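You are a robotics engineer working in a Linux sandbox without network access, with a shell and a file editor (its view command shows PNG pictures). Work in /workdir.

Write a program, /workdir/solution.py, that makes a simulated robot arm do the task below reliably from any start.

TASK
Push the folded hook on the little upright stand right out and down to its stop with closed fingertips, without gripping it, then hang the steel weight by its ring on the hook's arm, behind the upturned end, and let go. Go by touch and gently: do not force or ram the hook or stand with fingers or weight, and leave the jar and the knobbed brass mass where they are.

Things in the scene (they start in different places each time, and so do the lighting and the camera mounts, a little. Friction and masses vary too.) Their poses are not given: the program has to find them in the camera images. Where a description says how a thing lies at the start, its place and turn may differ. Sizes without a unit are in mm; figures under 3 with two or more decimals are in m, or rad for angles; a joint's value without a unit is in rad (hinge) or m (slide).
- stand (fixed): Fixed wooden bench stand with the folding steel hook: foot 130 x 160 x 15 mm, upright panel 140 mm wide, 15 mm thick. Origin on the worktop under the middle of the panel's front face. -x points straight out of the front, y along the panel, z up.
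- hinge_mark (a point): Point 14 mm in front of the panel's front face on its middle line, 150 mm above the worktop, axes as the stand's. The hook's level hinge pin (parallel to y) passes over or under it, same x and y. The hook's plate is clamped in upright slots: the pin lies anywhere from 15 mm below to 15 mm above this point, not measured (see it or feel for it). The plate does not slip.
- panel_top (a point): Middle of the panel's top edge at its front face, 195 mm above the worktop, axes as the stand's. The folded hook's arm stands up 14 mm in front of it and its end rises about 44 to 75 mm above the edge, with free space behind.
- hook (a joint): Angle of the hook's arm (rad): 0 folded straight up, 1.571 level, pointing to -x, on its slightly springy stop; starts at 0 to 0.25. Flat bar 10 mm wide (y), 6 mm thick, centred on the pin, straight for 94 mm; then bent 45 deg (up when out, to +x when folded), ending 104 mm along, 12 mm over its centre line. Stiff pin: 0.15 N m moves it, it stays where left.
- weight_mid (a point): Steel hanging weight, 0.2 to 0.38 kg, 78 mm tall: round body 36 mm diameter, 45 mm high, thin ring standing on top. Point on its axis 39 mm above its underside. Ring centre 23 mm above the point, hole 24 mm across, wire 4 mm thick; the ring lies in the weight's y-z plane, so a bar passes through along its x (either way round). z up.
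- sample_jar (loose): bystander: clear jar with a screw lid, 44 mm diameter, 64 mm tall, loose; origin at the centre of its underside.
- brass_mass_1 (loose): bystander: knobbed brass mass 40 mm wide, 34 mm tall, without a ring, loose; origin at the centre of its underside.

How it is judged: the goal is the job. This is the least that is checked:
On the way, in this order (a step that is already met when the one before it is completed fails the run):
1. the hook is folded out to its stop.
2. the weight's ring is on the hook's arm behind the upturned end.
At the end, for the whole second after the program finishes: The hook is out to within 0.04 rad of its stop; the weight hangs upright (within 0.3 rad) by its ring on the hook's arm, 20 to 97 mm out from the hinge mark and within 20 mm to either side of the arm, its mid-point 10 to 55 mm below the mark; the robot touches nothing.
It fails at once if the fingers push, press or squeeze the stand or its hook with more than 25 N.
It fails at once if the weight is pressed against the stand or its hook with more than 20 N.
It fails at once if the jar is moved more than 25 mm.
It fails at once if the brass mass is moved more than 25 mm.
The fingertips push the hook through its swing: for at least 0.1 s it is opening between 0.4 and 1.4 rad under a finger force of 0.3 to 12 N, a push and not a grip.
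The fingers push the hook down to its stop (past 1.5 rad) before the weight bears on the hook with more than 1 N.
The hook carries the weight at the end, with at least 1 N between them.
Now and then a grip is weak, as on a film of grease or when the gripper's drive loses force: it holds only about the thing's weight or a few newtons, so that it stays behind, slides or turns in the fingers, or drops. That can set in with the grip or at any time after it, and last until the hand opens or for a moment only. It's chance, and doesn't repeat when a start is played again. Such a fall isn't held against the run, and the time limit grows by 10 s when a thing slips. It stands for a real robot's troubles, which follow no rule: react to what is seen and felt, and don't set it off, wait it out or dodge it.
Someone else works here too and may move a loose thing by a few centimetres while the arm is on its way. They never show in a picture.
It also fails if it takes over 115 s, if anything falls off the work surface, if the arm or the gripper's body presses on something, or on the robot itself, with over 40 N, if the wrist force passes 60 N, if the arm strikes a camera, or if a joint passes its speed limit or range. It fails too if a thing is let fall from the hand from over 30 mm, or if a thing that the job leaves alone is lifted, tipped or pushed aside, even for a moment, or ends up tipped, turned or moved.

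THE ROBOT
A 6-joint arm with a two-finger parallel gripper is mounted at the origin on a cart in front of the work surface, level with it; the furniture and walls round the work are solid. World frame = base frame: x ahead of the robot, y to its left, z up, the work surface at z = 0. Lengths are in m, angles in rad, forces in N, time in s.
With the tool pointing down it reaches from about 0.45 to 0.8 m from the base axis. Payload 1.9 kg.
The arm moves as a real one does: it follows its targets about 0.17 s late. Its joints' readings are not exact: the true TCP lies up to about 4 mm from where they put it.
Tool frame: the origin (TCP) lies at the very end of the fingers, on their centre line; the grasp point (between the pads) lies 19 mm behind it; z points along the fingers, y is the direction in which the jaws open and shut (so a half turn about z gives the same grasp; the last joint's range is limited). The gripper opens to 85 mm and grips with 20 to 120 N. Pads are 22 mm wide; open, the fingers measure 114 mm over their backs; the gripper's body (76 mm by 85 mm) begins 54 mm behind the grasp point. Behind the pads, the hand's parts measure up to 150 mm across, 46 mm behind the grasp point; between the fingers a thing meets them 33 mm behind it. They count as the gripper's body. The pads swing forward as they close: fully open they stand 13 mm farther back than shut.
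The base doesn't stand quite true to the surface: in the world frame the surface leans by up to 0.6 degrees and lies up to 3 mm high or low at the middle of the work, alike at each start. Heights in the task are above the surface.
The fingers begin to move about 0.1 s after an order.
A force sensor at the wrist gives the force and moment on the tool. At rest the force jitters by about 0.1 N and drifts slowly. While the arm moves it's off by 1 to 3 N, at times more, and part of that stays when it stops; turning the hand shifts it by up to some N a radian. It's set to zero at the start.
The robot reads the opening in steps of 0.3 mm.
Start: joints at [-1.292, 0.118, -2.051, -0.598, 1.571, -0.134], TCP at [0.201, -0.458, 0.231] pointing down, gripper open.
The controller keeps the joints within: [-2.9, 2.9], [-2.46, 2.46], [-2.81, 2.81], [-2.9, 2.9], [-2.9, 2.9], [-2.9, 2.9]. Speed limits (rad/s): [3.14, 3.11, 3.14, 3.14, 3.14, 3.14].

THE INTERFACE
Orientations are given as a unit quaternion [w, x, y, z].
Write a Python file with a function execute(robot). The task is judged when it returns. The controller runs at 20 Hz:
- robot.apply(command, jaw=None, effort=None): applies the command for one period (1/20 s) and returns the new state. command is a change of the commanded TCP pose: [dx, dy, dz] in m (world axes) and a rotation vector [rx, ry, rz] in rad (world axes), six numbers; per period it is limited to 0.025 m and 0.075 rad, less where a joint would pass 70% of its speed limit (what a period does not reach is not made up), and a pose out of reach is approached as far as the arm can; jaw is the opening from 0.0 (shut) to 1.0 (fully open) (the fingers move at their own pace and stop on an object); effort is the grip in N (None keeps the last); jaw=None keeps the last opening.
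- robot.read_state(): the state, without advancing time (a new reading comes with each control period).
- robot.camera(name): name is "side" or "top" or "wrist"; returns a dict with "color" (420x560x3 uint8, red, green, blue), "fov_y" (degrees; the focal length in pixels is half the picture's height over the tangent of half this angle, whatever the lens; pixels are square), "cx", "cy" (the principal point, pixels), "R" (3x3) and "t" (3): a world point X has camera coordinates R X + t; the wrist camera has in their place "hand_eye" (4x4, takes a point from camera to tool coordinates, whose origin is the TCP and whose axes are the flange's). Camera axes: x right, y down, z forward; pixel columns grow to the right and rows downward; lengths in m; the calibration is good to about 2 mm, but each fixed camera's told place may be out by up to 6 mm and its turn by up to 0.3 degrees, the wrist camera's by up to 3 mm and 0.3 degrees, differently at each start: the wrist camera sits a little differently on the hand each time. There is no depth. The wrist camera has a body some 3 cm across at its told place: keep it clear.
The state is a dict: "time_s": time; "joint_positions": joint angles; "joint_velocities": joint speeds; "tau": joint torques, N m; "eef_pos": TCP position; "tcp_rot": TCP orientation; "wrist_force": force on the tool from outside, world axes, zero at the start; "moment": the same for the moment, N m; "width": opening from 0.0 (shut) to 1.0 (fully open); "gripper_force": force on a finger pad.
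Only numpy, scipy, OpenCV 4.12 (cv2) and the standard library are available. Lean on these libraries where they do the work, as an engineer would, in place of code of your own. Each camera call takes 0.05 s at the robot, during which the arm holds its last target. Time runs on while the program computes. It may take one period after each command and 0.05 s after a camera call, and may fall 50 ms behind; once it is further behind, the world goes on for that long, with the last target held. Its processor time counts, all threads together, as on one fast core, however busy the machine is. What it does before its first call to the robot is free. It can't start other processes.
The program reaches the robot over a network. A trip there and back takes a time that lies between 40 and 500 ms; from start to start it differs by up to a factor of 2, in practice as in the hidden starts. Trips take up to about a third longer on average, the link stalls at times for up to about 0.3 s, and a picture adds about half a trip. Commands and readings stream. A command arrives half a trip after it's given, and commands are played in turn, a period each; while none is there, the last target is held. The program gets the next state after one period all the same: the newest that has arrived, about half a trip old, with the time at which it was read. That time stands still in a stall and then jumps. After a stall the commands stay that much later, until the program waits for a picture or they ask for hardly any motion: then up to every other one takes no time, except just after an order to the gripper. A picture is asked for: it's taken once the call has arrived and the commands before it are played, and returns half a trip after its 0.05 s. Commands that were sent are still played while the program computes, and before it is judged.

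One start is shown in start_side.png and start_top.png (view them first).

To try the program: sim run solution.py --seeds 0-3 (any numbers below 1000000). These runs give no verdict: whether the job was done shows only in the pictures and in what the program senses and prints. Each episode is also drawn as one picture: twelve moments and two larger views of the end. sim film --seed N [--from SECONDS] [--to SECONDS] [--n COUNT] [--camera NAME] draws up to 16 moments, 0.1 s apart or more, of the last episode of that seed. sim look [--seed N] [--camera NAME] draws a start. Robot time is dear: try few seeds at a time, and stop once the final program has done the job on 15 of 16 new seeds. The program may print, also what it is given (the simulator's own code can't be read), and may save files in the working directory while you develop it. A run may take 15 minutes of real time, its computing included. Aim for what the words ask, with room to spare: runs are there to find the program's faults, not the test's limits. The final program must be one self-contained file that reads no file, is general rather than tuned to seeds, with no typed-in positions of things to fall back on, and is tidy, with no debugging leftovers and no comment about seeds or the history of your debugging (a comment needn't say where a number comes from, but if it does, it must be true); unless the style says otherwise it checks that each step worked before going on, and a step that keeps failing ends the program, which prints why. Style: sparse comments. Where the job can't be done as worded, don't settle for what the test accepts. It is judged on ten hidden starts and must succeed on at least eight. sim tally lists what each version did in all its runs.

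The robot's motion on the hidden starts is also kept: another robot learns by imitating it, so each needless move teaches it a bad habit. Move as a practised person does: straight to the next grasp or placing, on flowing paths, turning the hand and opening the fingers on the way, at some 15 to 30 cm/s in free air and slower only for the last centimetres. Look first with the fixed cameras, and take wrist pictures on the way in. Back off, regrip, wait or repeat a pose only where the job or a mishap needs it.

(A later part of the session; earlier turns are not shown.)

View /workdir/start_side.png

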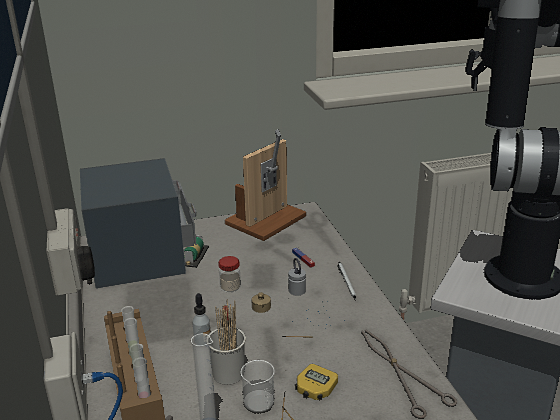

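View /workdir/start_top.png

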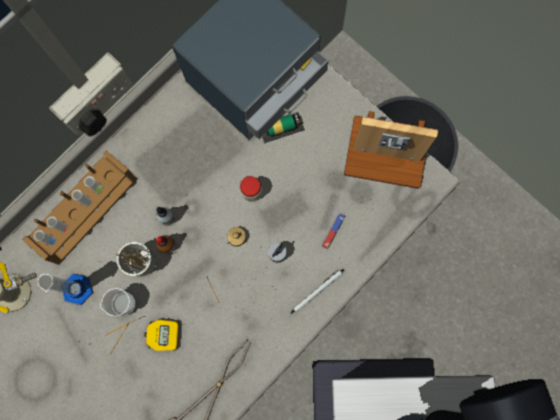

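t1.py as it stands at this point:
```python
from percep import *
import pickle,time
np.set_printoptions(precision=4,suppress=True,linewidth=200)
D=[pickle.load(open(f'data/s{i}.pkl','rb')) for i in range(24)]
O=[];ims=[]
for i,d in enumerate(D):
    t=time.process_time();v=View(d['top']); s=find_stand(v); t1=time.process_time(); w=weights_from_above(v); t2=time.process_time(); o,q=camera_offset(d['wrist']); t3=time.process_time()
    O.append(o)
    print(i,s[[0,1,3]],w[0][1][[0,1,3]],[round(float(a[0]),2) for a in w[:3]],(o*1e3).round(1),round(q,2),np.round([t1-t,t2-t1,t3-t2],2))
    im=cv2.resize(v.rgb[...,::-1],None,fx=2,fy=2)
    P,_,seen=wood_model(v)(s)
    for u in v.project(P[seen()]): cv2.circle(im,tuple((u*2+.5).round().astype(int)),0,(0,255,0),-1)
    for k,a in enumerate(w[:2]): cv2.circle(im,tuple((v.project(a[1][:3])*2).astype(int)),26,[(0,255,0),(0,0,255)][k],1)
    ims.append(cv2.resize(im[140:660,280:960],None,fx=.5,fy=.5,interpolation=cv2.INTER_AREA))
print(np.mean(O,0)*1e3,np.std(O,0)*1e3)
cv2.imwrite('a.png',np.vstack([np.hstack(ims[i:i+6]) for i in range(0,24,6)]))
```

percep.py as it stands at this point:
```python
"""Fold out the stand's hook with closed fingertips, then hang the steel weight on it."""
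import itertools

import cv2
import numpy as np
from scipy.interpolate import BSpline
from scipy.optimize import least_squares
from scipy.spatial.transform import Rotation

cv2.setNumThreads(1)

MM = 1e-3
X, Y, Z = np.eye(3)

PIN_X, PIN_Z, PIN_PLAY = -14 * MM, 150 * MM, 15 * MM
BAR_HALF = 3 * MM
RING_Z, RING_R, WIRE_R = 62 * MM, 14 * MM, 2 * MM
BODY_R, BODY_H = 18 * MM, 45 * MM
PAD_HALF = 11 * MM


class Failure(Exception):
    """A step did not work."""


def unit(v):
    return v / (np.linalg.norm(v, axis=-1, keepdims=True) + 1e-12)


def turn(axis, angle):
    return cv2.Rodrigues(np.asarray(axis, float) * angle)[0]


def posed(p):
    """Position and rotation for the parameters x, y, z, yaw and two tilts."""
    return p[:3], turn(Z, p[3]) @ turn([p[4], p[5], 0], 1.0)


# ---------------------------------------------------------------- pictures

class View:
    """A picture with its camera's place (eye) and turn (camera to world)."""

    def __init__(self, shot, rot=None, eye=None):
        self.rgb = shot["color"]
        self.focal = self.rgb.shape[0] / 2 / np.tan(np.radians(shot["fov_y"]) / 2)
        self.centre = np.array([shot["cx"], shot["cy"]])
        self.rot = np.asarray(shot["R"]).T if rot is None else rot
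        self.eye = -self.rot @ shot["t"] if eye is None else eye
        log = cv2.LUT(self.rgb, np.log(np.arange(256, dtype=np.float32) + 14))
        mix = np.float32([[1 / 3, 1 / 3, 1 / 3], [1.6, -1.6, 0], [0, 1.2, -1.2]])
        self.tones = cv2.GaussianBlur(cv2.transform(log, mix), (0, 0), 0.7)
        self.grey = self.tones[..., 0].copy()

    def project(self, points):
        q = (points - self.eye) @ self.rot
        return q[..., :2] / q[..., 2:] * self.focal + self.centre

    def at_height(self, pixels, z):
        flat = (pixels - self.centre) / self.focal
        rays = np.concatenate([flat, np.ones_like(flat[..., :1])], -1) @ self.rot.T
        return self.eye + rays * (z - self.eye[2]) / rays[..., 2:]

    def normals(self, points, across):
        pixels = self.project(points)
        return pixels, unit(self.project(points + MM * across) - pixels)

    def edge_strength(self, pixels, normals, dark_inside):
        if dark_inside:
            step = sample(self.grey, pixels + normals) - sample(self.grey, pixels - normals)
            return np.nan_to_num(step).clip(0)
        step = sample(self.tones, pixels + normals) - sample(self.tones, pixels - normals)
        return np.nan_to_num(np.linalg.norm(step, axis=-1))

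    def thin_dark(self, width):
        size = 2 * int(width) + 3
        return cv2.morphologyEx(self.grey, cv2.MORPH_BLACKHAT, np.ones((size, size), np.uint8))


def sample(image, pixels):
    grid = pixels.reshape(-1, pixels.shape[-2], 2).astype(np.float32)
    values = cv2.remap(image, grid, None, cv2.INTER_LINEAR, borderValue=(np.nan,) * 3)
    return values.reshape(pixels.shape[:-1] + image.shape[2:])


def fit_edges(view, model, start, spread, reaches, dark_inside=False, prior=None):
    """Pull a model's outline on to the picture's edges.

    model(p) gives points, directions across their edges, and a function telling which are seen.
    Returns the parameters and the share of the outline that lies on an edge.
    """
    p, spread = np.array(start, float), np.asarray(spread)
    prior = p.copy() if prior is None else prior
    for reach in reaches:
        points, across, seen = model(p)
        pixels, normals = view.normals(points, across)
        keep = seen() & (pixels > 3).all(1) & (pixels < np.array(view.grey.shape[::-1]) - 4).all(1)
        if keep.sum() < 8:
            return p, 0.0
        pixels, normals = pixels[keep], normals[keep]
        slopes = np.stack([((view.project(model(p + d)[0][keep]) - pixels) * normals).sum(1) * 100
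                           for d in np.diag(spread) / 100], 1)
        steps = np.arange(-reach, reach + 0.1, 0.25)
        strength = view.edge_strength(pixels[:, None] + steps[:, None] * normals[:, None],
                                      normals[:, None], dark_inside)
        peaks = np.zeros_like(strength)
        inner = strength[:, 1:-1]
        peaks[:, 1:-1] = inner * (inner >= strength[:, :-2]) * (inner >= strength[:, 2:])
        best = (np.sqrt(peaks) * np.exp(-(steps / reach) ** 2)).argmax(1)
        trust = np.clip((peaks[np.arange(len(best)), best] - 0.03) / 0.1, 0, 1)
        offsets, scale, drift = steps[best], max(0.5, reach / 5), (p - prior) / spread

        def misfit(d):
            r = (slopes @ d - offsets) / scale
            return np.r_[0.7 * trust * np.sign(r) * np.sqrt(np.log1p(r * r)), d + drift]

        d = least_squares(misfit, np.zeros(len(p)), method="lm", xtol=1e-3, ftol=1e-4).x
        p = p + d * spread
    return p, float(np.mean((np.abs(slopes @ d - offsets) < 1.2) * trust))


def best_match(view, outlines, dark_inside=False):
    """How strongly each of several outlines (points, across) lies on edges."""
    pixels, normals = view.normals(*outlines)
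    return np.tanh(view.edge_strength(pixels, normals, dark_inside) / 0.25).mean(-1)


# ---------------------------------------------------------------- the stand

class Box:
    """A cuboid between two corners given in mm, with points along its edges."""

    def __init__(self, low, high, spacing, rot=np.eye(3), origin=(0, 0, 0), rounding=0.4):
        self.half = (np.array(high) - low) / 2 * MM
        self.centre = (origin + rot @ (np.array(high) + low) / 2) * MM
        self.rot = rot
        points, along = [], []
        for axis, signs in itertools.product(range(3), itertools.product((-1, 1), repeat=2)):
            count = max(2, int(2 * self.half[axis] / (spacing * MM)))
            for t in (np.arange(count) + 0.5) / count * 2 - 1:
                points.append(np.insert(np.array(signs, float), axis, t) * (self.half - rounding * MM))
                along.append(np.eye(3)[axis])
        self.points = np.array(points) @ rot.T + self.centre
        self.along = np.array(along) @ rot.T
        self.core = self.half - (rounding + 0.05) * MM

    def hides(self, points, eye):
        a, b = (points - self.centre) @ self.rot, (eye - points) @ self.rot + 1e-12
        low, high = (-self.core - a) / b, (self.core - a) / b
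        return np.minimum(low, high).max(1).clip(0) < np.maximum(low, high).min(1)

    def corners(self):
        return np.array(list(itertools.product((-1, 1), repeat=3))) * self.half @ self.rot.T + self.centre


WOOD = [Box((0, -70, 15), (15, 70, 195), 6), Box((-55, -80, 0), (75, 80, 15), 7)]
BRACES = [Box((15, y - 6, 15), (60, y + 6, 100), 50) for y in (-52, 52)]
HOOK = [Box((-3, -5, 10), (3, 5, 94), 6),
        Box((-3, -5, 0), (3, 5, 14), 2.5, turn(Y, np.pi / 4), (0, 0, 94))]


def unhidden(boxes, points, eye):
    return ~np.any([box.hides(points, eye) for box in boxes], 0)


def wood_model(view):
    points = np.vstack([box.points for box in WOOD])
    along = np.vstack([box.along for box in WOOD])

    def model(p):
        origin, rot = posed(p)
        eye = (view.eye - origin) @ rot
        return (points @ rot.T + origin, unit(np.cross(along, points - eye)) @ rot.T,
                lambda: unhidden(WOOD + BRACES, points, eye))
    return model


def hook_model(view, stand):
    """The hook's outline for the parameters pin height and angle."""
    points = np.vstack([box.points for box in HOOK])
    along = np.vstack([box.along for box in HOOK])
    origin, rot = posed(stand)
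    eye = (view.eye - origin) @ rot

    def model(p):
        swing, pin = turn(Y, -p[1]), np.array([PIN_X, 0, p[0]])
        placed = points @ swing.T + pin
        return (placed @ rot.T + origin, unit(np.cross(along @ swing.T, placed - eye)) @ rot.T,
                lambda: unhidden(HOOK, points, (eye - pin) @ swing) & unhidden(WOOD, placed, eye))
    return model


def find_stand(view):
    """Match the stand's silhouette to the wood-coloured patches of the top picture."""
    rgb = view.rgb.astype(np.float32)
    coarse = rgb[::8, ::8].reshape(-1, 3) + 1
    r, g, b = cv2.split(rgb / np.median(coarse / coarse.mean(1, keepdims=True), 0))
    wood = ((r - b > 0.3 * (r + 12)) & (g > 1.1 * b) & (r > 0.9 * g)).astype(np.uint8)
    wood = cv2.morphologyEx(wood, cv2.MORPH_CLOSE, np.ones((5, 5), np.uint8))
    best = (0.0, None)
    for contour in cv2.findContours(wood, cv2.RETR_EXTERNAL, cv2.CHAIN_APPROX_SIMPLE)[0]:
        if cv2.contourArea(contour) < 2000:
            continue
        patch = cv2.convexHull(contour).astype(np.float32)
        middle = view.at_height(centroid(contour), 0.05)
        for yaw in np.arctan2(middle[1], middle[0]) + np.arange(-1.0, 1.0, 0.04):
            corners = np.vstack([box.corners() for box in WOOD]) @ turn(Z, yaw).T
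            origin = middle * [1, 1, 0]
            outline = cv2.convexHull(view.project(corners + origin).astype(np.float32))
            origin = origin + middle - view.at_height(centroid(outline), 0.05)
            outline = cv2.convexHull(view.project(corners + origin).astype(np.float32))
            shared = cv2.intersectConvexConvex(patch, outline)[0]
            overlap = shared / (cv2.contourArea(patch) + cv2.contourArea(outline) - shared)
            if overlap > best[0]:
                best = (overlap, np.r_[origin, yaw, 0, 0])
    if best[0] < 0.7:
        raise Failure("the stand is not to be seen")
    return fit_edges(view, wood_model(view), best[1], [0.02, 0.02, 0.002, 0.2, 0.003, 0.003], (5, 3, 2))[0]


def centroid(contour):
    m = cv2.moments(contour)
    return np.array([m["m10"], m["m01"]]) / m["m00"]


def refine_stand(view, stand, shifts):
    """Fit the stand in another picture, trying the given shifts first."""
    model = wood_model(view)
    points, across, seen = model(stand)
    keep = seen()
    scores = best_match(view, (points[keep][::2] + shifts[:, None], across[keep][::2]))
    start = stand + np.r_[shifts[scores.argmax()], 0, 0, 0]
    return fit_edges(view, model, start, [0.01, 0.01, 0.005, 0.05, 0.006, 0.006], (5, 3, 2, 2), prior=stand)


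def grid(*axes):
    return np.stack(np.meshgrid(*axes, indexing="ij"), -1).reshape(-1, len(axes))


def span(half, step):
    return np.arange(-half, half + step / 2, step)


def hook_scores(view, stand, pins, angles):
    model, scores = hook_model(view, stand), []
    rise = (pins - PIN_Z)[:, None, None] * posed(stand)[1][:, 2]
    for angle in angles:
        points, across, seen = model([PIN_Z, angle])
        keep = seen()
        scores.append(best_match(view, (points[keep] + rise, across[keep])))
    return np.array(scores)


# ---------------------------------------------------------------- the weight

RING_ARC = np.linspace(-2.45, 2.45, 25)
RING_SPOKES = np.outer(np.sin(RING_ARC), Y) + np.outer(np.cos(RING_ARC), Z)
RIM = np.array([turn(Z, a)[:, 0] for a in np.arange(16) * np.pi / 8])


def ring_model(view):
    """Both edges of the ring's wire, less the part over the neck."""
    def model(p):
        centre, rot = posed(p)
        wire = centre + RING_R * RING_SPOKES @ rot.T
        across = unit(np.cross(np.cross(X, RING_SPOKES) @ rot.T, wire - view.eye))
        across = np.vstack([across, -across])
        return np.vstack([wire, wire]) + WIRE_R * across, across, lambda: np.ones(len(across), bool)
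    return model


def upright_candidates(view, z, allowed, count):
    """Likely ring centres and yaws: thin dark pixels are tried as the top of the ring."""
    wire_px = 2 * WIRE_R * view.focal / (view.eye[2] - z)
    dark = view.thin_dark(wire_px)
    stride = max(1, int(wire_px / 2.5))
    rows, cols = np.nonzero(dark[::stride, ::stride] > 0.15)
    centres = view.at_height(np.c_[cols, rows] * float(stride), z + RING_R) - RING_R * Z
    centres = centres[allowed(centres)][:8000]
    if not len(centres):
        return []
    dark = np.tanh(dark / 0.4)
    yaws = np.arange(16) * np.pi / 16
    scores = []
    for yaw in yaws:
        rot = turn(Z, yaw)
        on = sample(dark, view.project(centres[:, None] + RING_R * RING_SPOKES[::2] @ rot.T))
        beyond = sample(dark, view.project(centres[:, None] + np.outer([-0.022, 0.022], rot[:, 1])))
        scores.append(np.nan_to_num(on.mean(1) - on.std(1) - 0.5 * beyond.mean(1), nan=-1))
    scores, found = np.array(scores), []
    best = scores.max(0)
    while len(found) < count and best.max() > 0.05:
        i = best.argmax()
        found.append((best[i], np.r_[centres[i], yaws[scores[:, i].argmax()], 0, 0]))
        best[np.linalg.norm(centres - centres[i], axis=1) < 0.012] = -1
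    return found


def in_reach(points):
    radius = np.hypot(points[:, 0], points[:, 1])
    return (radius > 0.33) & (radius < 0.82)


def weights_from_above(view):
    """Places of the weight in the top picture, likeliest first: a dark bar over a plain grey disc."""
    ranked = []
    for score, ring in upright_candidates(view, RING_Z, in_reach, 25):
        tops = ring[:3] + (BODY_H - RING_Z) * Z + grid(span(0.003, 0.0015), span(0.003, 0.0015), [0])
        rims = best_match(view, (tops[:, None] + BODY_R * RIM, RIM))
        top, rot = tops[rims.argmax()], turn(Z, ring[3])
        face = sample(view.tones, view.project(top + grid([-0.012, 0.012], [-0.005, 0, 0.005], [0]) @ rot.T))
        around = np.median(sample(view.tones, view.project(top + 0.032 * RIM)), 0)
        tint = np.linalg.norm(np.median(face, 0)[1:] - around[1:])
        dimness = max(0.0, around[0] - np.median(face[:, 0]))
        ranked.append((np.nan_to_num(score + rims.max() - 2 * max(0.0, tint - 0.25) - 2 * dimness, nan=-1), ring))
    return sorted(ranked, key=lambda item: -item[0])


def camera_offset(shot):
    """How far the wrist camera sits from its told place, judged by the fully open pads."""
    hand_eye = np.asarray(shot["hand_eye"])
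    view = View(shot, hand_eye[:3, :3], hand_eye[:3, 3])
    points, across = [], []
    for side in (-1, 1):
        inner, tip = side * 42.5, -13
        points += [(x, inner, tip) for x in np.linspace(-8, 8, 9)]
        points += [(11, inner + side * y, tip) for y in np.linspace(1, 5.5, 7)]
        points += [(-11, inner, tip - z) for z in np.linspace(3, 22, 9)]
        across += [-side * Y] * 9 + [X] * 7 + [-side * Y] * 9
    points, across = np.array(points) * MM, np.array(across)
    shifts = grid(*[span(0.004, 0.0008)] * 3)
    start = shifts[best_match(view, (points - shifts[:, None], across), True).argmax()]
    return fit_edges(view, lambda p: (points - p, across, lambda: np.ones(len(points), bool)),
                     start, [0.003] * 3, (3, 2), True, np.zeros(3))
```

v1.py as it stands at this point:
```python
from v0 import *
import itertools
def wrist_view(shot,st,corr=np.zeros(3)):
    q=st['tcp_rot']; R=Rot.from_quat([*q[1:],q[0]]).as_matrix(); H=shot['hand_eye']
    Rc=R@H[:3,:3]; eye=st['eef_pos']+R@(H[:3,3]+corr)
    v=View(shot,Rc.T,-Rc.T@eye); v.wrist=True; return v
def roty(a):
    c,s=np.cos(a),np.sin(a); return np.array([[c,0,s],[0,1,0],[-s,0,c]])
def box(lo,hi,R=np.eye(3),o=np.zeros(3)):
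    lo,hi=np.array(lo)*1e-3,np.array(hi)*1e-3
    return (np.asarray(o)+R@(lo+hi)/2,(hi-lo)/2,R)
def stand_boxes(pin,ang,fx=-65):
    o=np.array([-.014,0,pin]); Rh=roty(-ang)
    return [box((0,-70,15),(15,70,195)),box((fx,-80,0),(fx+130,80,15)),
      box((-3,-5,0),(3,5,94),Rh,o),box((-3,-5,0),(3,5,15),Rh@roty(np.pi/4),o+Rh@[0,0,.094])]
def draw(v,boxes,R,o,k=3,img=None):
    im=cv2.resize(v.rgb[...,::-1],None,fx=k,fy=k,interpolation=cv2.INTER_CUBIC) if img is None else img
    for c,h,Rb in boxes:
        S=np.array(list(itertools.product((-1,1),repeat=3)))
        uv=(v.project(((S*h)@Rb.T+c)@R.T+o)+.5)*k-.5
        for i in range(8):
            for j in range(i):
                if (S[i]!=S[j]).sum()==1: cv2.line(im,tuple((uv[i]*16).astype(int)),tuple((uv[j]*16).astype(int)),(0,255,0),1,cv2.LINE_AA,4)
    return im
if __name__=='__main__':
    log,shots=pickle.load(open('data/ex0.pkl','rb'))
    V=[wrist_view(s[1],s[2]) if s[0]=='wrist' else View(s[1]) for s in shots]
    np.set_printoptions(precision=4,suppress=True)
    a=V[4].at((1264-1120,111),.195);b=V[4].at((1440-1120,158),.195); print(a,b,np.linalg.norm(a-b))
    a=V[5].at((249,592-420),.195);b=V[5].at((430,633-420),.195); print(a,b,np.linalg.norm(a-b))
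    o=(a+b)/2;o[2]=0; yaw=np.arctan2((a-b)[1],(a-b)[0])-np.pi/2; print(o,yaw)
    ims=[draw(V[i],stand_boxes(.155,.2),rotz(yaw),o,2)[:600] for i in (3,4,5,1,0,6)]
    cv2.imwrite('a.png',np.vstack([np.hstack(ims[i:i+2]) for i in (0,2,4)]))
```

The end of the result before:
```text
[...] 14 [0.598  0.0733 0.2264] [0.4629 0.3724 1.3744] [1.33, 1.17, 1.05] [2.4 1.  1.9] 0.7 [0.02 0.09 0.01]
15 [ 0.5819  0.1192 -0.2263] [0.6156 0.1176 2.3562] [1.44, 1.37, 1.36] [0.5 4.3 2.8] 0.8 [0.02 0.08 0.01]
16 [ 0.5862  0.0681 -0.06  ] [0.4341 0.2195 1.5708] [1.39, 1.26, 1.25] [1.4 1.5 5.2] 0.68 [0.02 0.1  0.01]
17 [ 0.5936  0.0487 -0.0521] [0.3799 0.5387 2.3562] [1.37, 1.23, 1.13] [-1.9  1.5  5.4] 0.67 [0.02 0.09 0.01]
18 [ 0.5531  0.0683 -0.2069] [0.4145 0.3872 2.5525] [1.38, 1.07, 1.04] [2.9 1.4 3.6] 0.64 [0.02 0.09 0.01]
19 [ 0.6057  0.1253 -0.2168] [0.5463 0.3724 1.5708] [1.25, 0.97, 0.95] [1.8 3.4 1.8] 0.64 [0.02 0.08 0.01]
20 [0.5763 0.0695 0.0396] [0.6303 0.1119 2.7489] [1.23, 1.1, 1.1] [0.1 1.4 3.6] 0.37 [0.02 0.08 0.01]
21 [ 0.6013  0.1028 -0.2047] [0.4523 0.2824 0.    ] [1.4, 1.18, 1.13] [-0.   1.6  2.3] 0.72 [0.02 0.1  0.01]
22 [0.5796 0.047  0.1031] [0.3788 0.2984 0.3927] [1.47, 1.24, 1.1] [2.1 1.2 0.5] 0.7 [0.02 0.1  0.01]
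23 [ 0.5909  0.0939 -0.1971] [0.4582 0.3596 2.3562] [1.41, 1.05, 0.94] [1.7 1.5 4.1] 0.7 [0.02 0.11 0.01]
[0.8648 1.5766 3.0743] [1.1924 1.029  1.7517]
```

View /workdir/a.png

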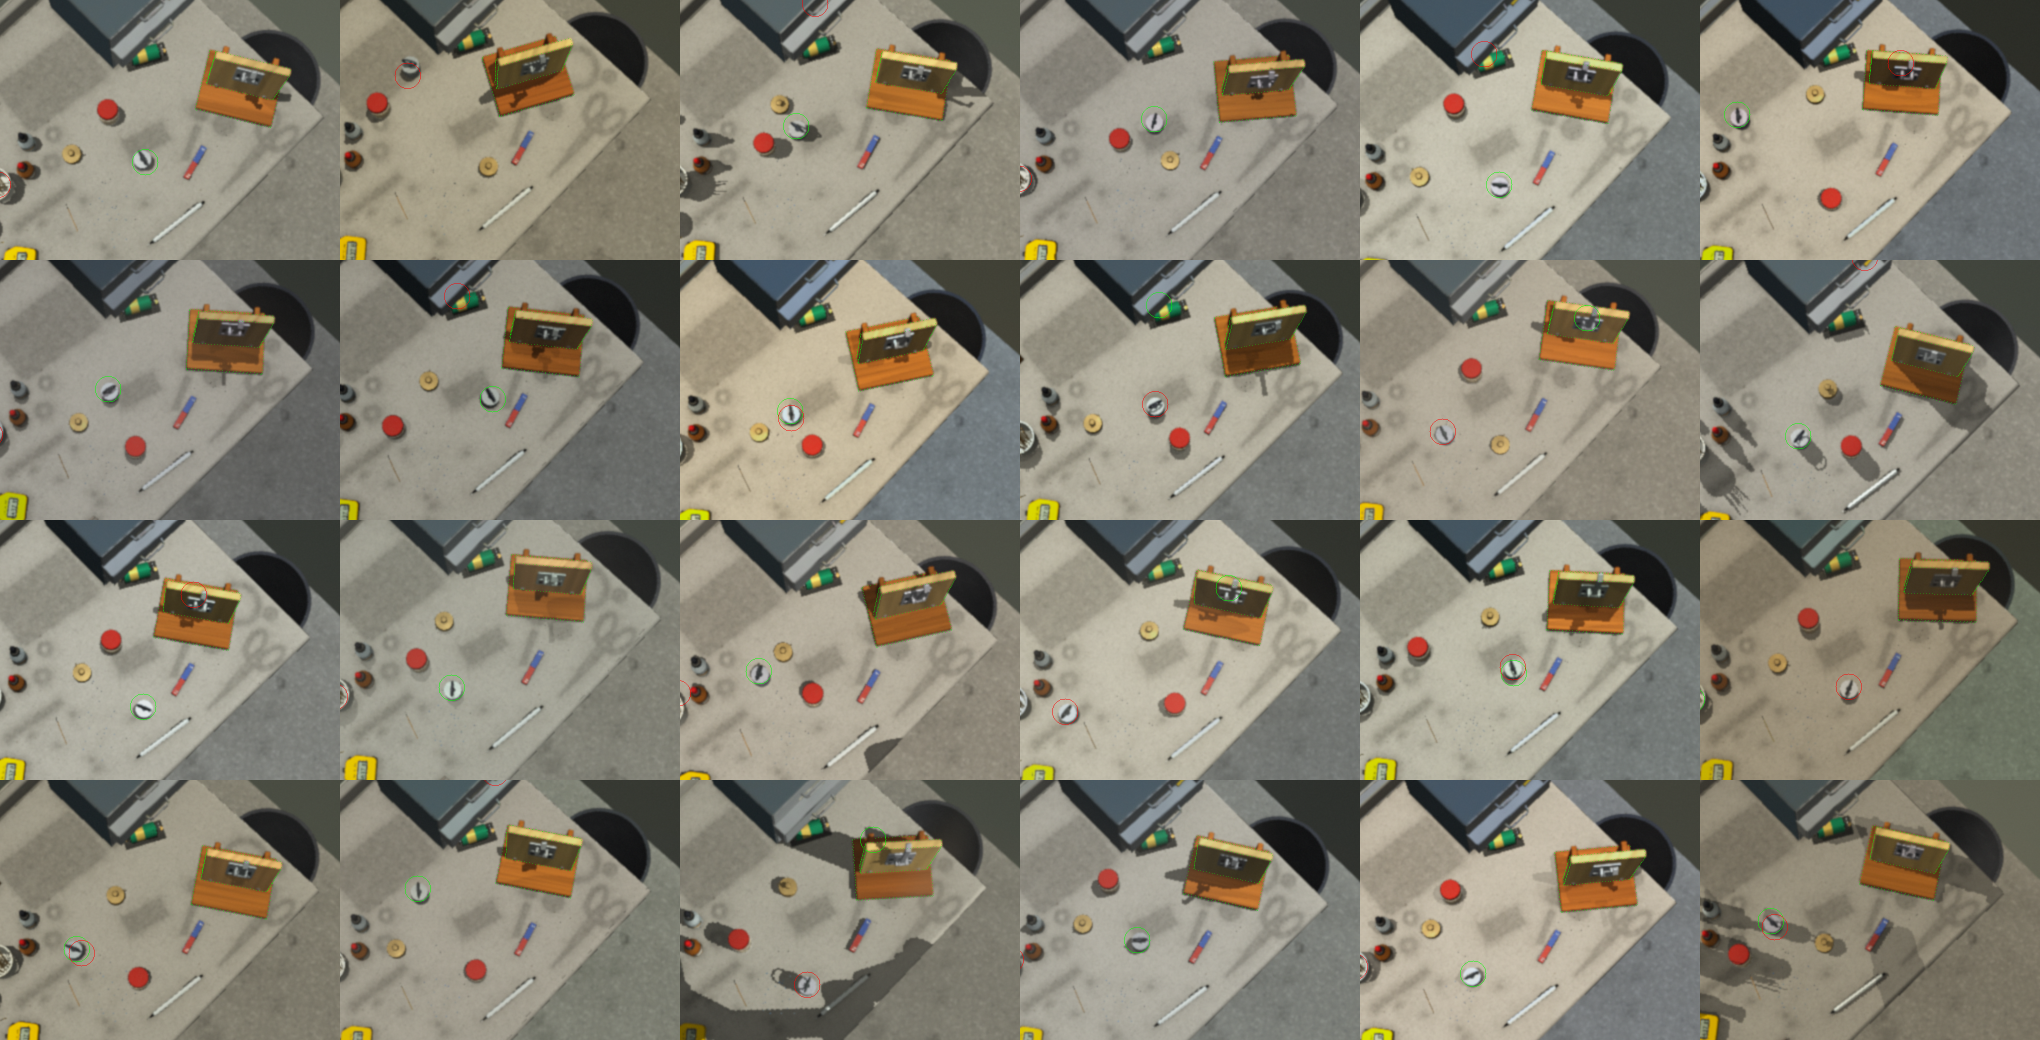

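```bash
cd /workdir; python3 - <<'E'
s=open('percep.py').read()
a=s.index('def weights_from_above'); b=s.index('def camera_offset')
s=s[:a]+'''def weights_from_above(view):
    """Places of the weight in the top picture, likeliest first: a dark bar over a plain grey disc."""
    bench = np.median(view.tones[::8, ::8, 1:].reshape(-1, 2), 0)
    ranked = []
    for score, ring in upright_candidates(view, RING_Z, in_reach, 40):
        tops = ring[:3] + (BODY_H - RING_Z) * Z + grid(span(0.003, 0.0015), span(0.003, 0.0015), [0])
        rims = best_match(view, (tops[:, None] + BODY_R * RIM, RIM))
        top, rot = tops[rims.argmax()], turn(Z, ring[3])
        face = sample(view.tones, view.project(top + grid([-0.012, 0.012], [-0.006, 0, 0.006], [0]) @ rot.T))
        around = sample(view.tones, view.project(top + np.vstack([0.028 * RIM, 0.038 * RIM])))
        tint = max(0.0, np.linalg.norm(face[:, 1:] - bench, axis=1).mean() - 0.3)
        clutter = np.linalg.norm(around[:, 1:] - bench, axis=1).mean() + 0.5 * around[:, 0].std()
        dimness = max(0.0, np.median(around[:, 0]) - np.median(face[:, 0]))
        doubt = 2 * (tint + clutter + dimness) + face[:, 0].std()
        ranked.append((np.nan_to_num(score + rims.max() - doubt, nan=-9), ring))
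    ranked.sort(key=lambda item: -item[0])
    return [item for i, item in enumerate(ranked)
            if all(np.linalg.norm(item[1][:2] - other[1][:2]) > 0.03 for other in ranked[:i])]


'''+s[b:]
open('percep.py','w').write(s)
E
OMP_NUM_THREADS=1 python3 t1.py | cut -c1-90
cat > t2.py <<'E'
from percep import *
import pickle,time
np.set_printoptions(precision=4,suppress=True,linewidth=200)
def wv(s,off):
    q=s[2]['tcp_rot']; R=Rotation.from_quat([*q[1:],q[0]]).as_matrix(); H=s[1]['hand_eye']
    return View(s[1],R@H[:3,:3],s[2]['eef_pos']+R@(H[:3,3]+off))
def dots(v,P,k=3,im=None,col=(0,255,0)):
    if im is None: im=cv2.resize(cv2.convertScaleAbs(v.rgb[...,::-1],alpha=1.4),None,fx=k,fy=k,interpolation=cv2.INTER_CUBIC)
    for u in v.project(P):
        if np.abs(u).max()<2000: cv2.circle(im,tuple(((u+.5)*k-.5).round().astype(int)),1,col,-1)
    return im
if __name__=='__main__':
  S=pickle.load(open('data/ex0.pkl','rb'))[1]; S1=pickle.load(open('data/ex1.pkl','rb'))[1]
  off,_=camera_offset(S[2][1]); st=find_stand(View(S[0][1])); ims=[]
  pins=PIN_Z+span(.019,.0005); angs=np.arange(-.02,.3,.01)
  for s in [S[3],S[4],S[5],S[6],S1[3],S1[4],S1[7],S[1]]:
    v=wv(s,off) if s[0]=='wrist' else View(s[1]); t=time.process_time()
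    sh=grid(span(.014,.002),span(.014,.002),[0]) if s[0]=='wrist' else grid(span(.014,.002),[0],span(.014,.002))
    p,q=refine_stand(v,st,sh); t1=time.process_time()
    A=angs if s is not S1[7] else angs+1.4
    sc=hook_scores(v,p,pins,A); i,j=np.unravel_index(sc.argmax(),sc.shape)
    h,hq=fit_edges(v,hook_model(v,p),[pins[j],A[i]],[.005,.05],(2,2))
    print(p,round(q,2),pins[j],A[i],sc.max(),h,hq,round(t1-t,2),round(time.process_time()-t1,2))
    P,_,seen=wood_model(v)(p); im=dots(v,P[seen()]); P,_,seen=hook_model(v,p)(h); ims.append(dots(v,P[seen()],im=im,col=(0,0,255)))
  cv2.imwrite('a.png',np.vstack([np.hstack([ims[0][:700,:1000],ims[4][150:850,200:1200]]),np.hstack([ims[6][:700,350:1350],ims[7][200:900,300:1300]])]))
  H=S[2][1]['hand_eye']; v=View(S[2][1],H[:3,:3],H[:3,3]+off)
  P=np.array([(x,s*42.5,-13-z) for s in(-1,1) for x,z in [(x,0) for x in range(-11,12,2)]+[(x,z) for x in (-11,11) for z in range(0,38,3)]])*MM
  cv2.imwrite('b.png',dots(v,P,5)[1350:2050,800:2600])
E
OMP_NUM_THREADS=1 python3 t2.py
```

View /workdir/a.png

View /workdir/b.png

```text
0 [ 0.5944  0.0558 -0.248 ] [0.4514 0.2564 1.9635] [1.1, 0.66, 0.46] [0.6 0.2 5.7] 0.7 [0.
1 [0.5803 0.1388 0.2644] [0.2724 0.5852 2.9452] [0.67, 0.65, 0.47] [0.8 2.9 4.4] 0.7 [0.02
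2 [ 0.5821  0.0603 -0.2013] [0.4971 0.2936 2.5525] [1.03, 0.57, 0.36] [1.7 0.9 4. ] 0.67 [
3 [0.5703 0.0484 0.0697] [0.5059 0.2576 1.3744] [1.3, 0.73, 0.72] [0.7 1.6 2.5] 0.72 [0.02
4 [ 0.5965  0.0813 -0.2095] [0.3985 0.2405 2.9452] [1.26, 0.6, 0.29] [ 0.8  1.5 -1.3] 0.62
5 [ 0.5982  0.1116 -0.1005] [0.5315 0.4498 1.5708] [1.14, 0.66, 0.16] [-1.1  1.1  0.2] 0.7
6 [ 0.5899  0.0622 -0.045 ] [0.4801 0.3011 0.589 ] [1.24, 0.75, 0.35] [1.1 0.8 3.5] 0.68 [
7 [ 0.5811  0.0912 -0.1234] [0.4732 0.2027 2.1598] [1.03, 0.53, 0.39] [1.2 2.5 2.2] 0.72 [
8 [0.5749 0.0858 0.1776] [0.4563 0.2944 1.5708] [1.21, 0.52, 0.33] [0.6 2.  4.3] 0.64 [0.0
9 [0.6073 0.0604 0.1742] [0.4676 0.2725 0.589 ] [1.04, 0.57, 0.39] [-0.6  0.   4.8] 0.74 [
10 [ 0.6031  0.0537 -0.1719] [0.4063 0.3409 1.9635] [1.14, 0.59, 0.43] [1.3 3.  2.7] 0.81 
11 [ 0.563   0.0784 -0.2349] [0.4107 0.3282 0.9817] [1.08, 0.63, 0.56] [3.2 0.9 0.9] 0.7 [
12 [ 0.5764  0.1275 -0.155 ] [0.3782 0.2321 2.7489] [1.42, 0.66, 0.45] [0.  1.9 3. ] 0.78 
13 [ 0.6058  0.1165 -0.108 ] [0.4031 0.3113 1.5708] [1.29, 0.69, 0.54] [-0.4 -0.3  5.3] 0.
14 [0.598  0.0733 0.2264] [0.4629 0.3724 1.3744] [1.28, 0.56, 0.5] [2.4 1.  1.9] 0.7 [0.02
15 [ 0.5819  0.1192 -0.2263] [0.37   0.4393 0.9817] [1.17, 0.62, 0.36] [0.5 4.3 2.8] 0.8 [
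16 [ 0.5862  0.0681 -0.06  ] [0.4462 0.2214 1.9635] [0.99, 0.74, 0.44] [1.4 1.5 5.2] 0.68 
17 [ 0.5936  0.0487 -0.0521] [0.3987 0.234  1.1781] [0.93, 0.74, 0.29] [-1.9  1.5  5.4] 0.
18 [ 0.5531  0.0683 -0.2069] [0.4186 0.3991 2.7489] [1.07, 0.64, 0.63] [2.9 1.4 3.6] 0.64 
19 [ 0.6057  0.1253 -0.2168] [0.5463 0.3724 1.5708] [1.05, 0.56, 0.41] [1.8 3.4 1.8] 0.64 
20 [0.5763 0.0695 0.0396] [0.3394 0.2512 1.1781] [0.78, 0.53, 0.45] [0.1 1.4 3.6] 0.37 [0.
21 [ 0.6013  0.1028 -0.2047] [0.4523 0.2824 0.    ] [1.16, 0.58, 0.56] [-0.   1.6  2.3] 0.
22 [0.5796 0.047  0.1031] [0.3788 0.2984 0.3927] [1.25, 0.36, 0.1] [2.1 1.2 0.5] 0.7 [0.02
23 [ 0.5909  0.0939 -0.1971] [0.4582 0.3596 2.3562] [1.16, 0.62, 0.55] [1.7 1.5 4.1] 0.7 [
[0.8648 1.5766 3.0743] [1.1924 1.029  1.7517]
[ 0.5896  0.0592 -0.0089 -0.2388  0.0102 -0.0026] 0.78 0.15750000000000003 0.23 0.49804956 [0.1579 0.2258] 0.6278791427612305 0.01 0.03
[ 0.5908  0.0594 -0.0105 -0.2404  0.0122 -0.0009] 0.89 0.15950000000000003 0.23 0.6554236 [0.1579 0.2203] 0.6460486650466919 0.01 0.03
[ 0.5888  0.0587 -0.0115 -0.2495  0.0141 -0.0018] 0.81 0.15800000000000003 0.22 0.45867878 [0.1593 0.2052] 0.4706524908542633 0.01 0.03
[ 0.5893  0.0591 -0.0124 -0.2446  0.0115 -0.0045] 0.8 0.14800000000000002 0.030000000000000002 0.48786223 [0.1471 0.032 ] 0.5454420447349548 0.01 0.03
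[ 0.5896  0.0593 -0.0109 -0.2358  0.0106 -0.0034] 0.87 0.15850000000000003 0.23 0.5009969 [0.1588 0.2282] 0.6806480288505554 0.01 0.03
[ 0.5892  0.0565 -0.0021 -0.2434  0.0057 -0.0137] 0.51 0.1365 0.05 0.24523707 [0.1368 0.0455] 0.4916371703147888 0.01 0.03
[ 0.5873  0.0588 -0.0098 -0.2447  0.0063  0.0082] 0.73 0.16800000000000004 1.43 0.45281127 [0.1701 1.4582] 0.5657551884651184 0.01 0.03
[ 0.5922  0.0549 -0.0138 -0.2344  0.0074 -0.0026] 0.96 0.15750000000000003 0.2 0.59955645 [0.1567 0.2032] 0.842715322971344 0.01 0.03
```

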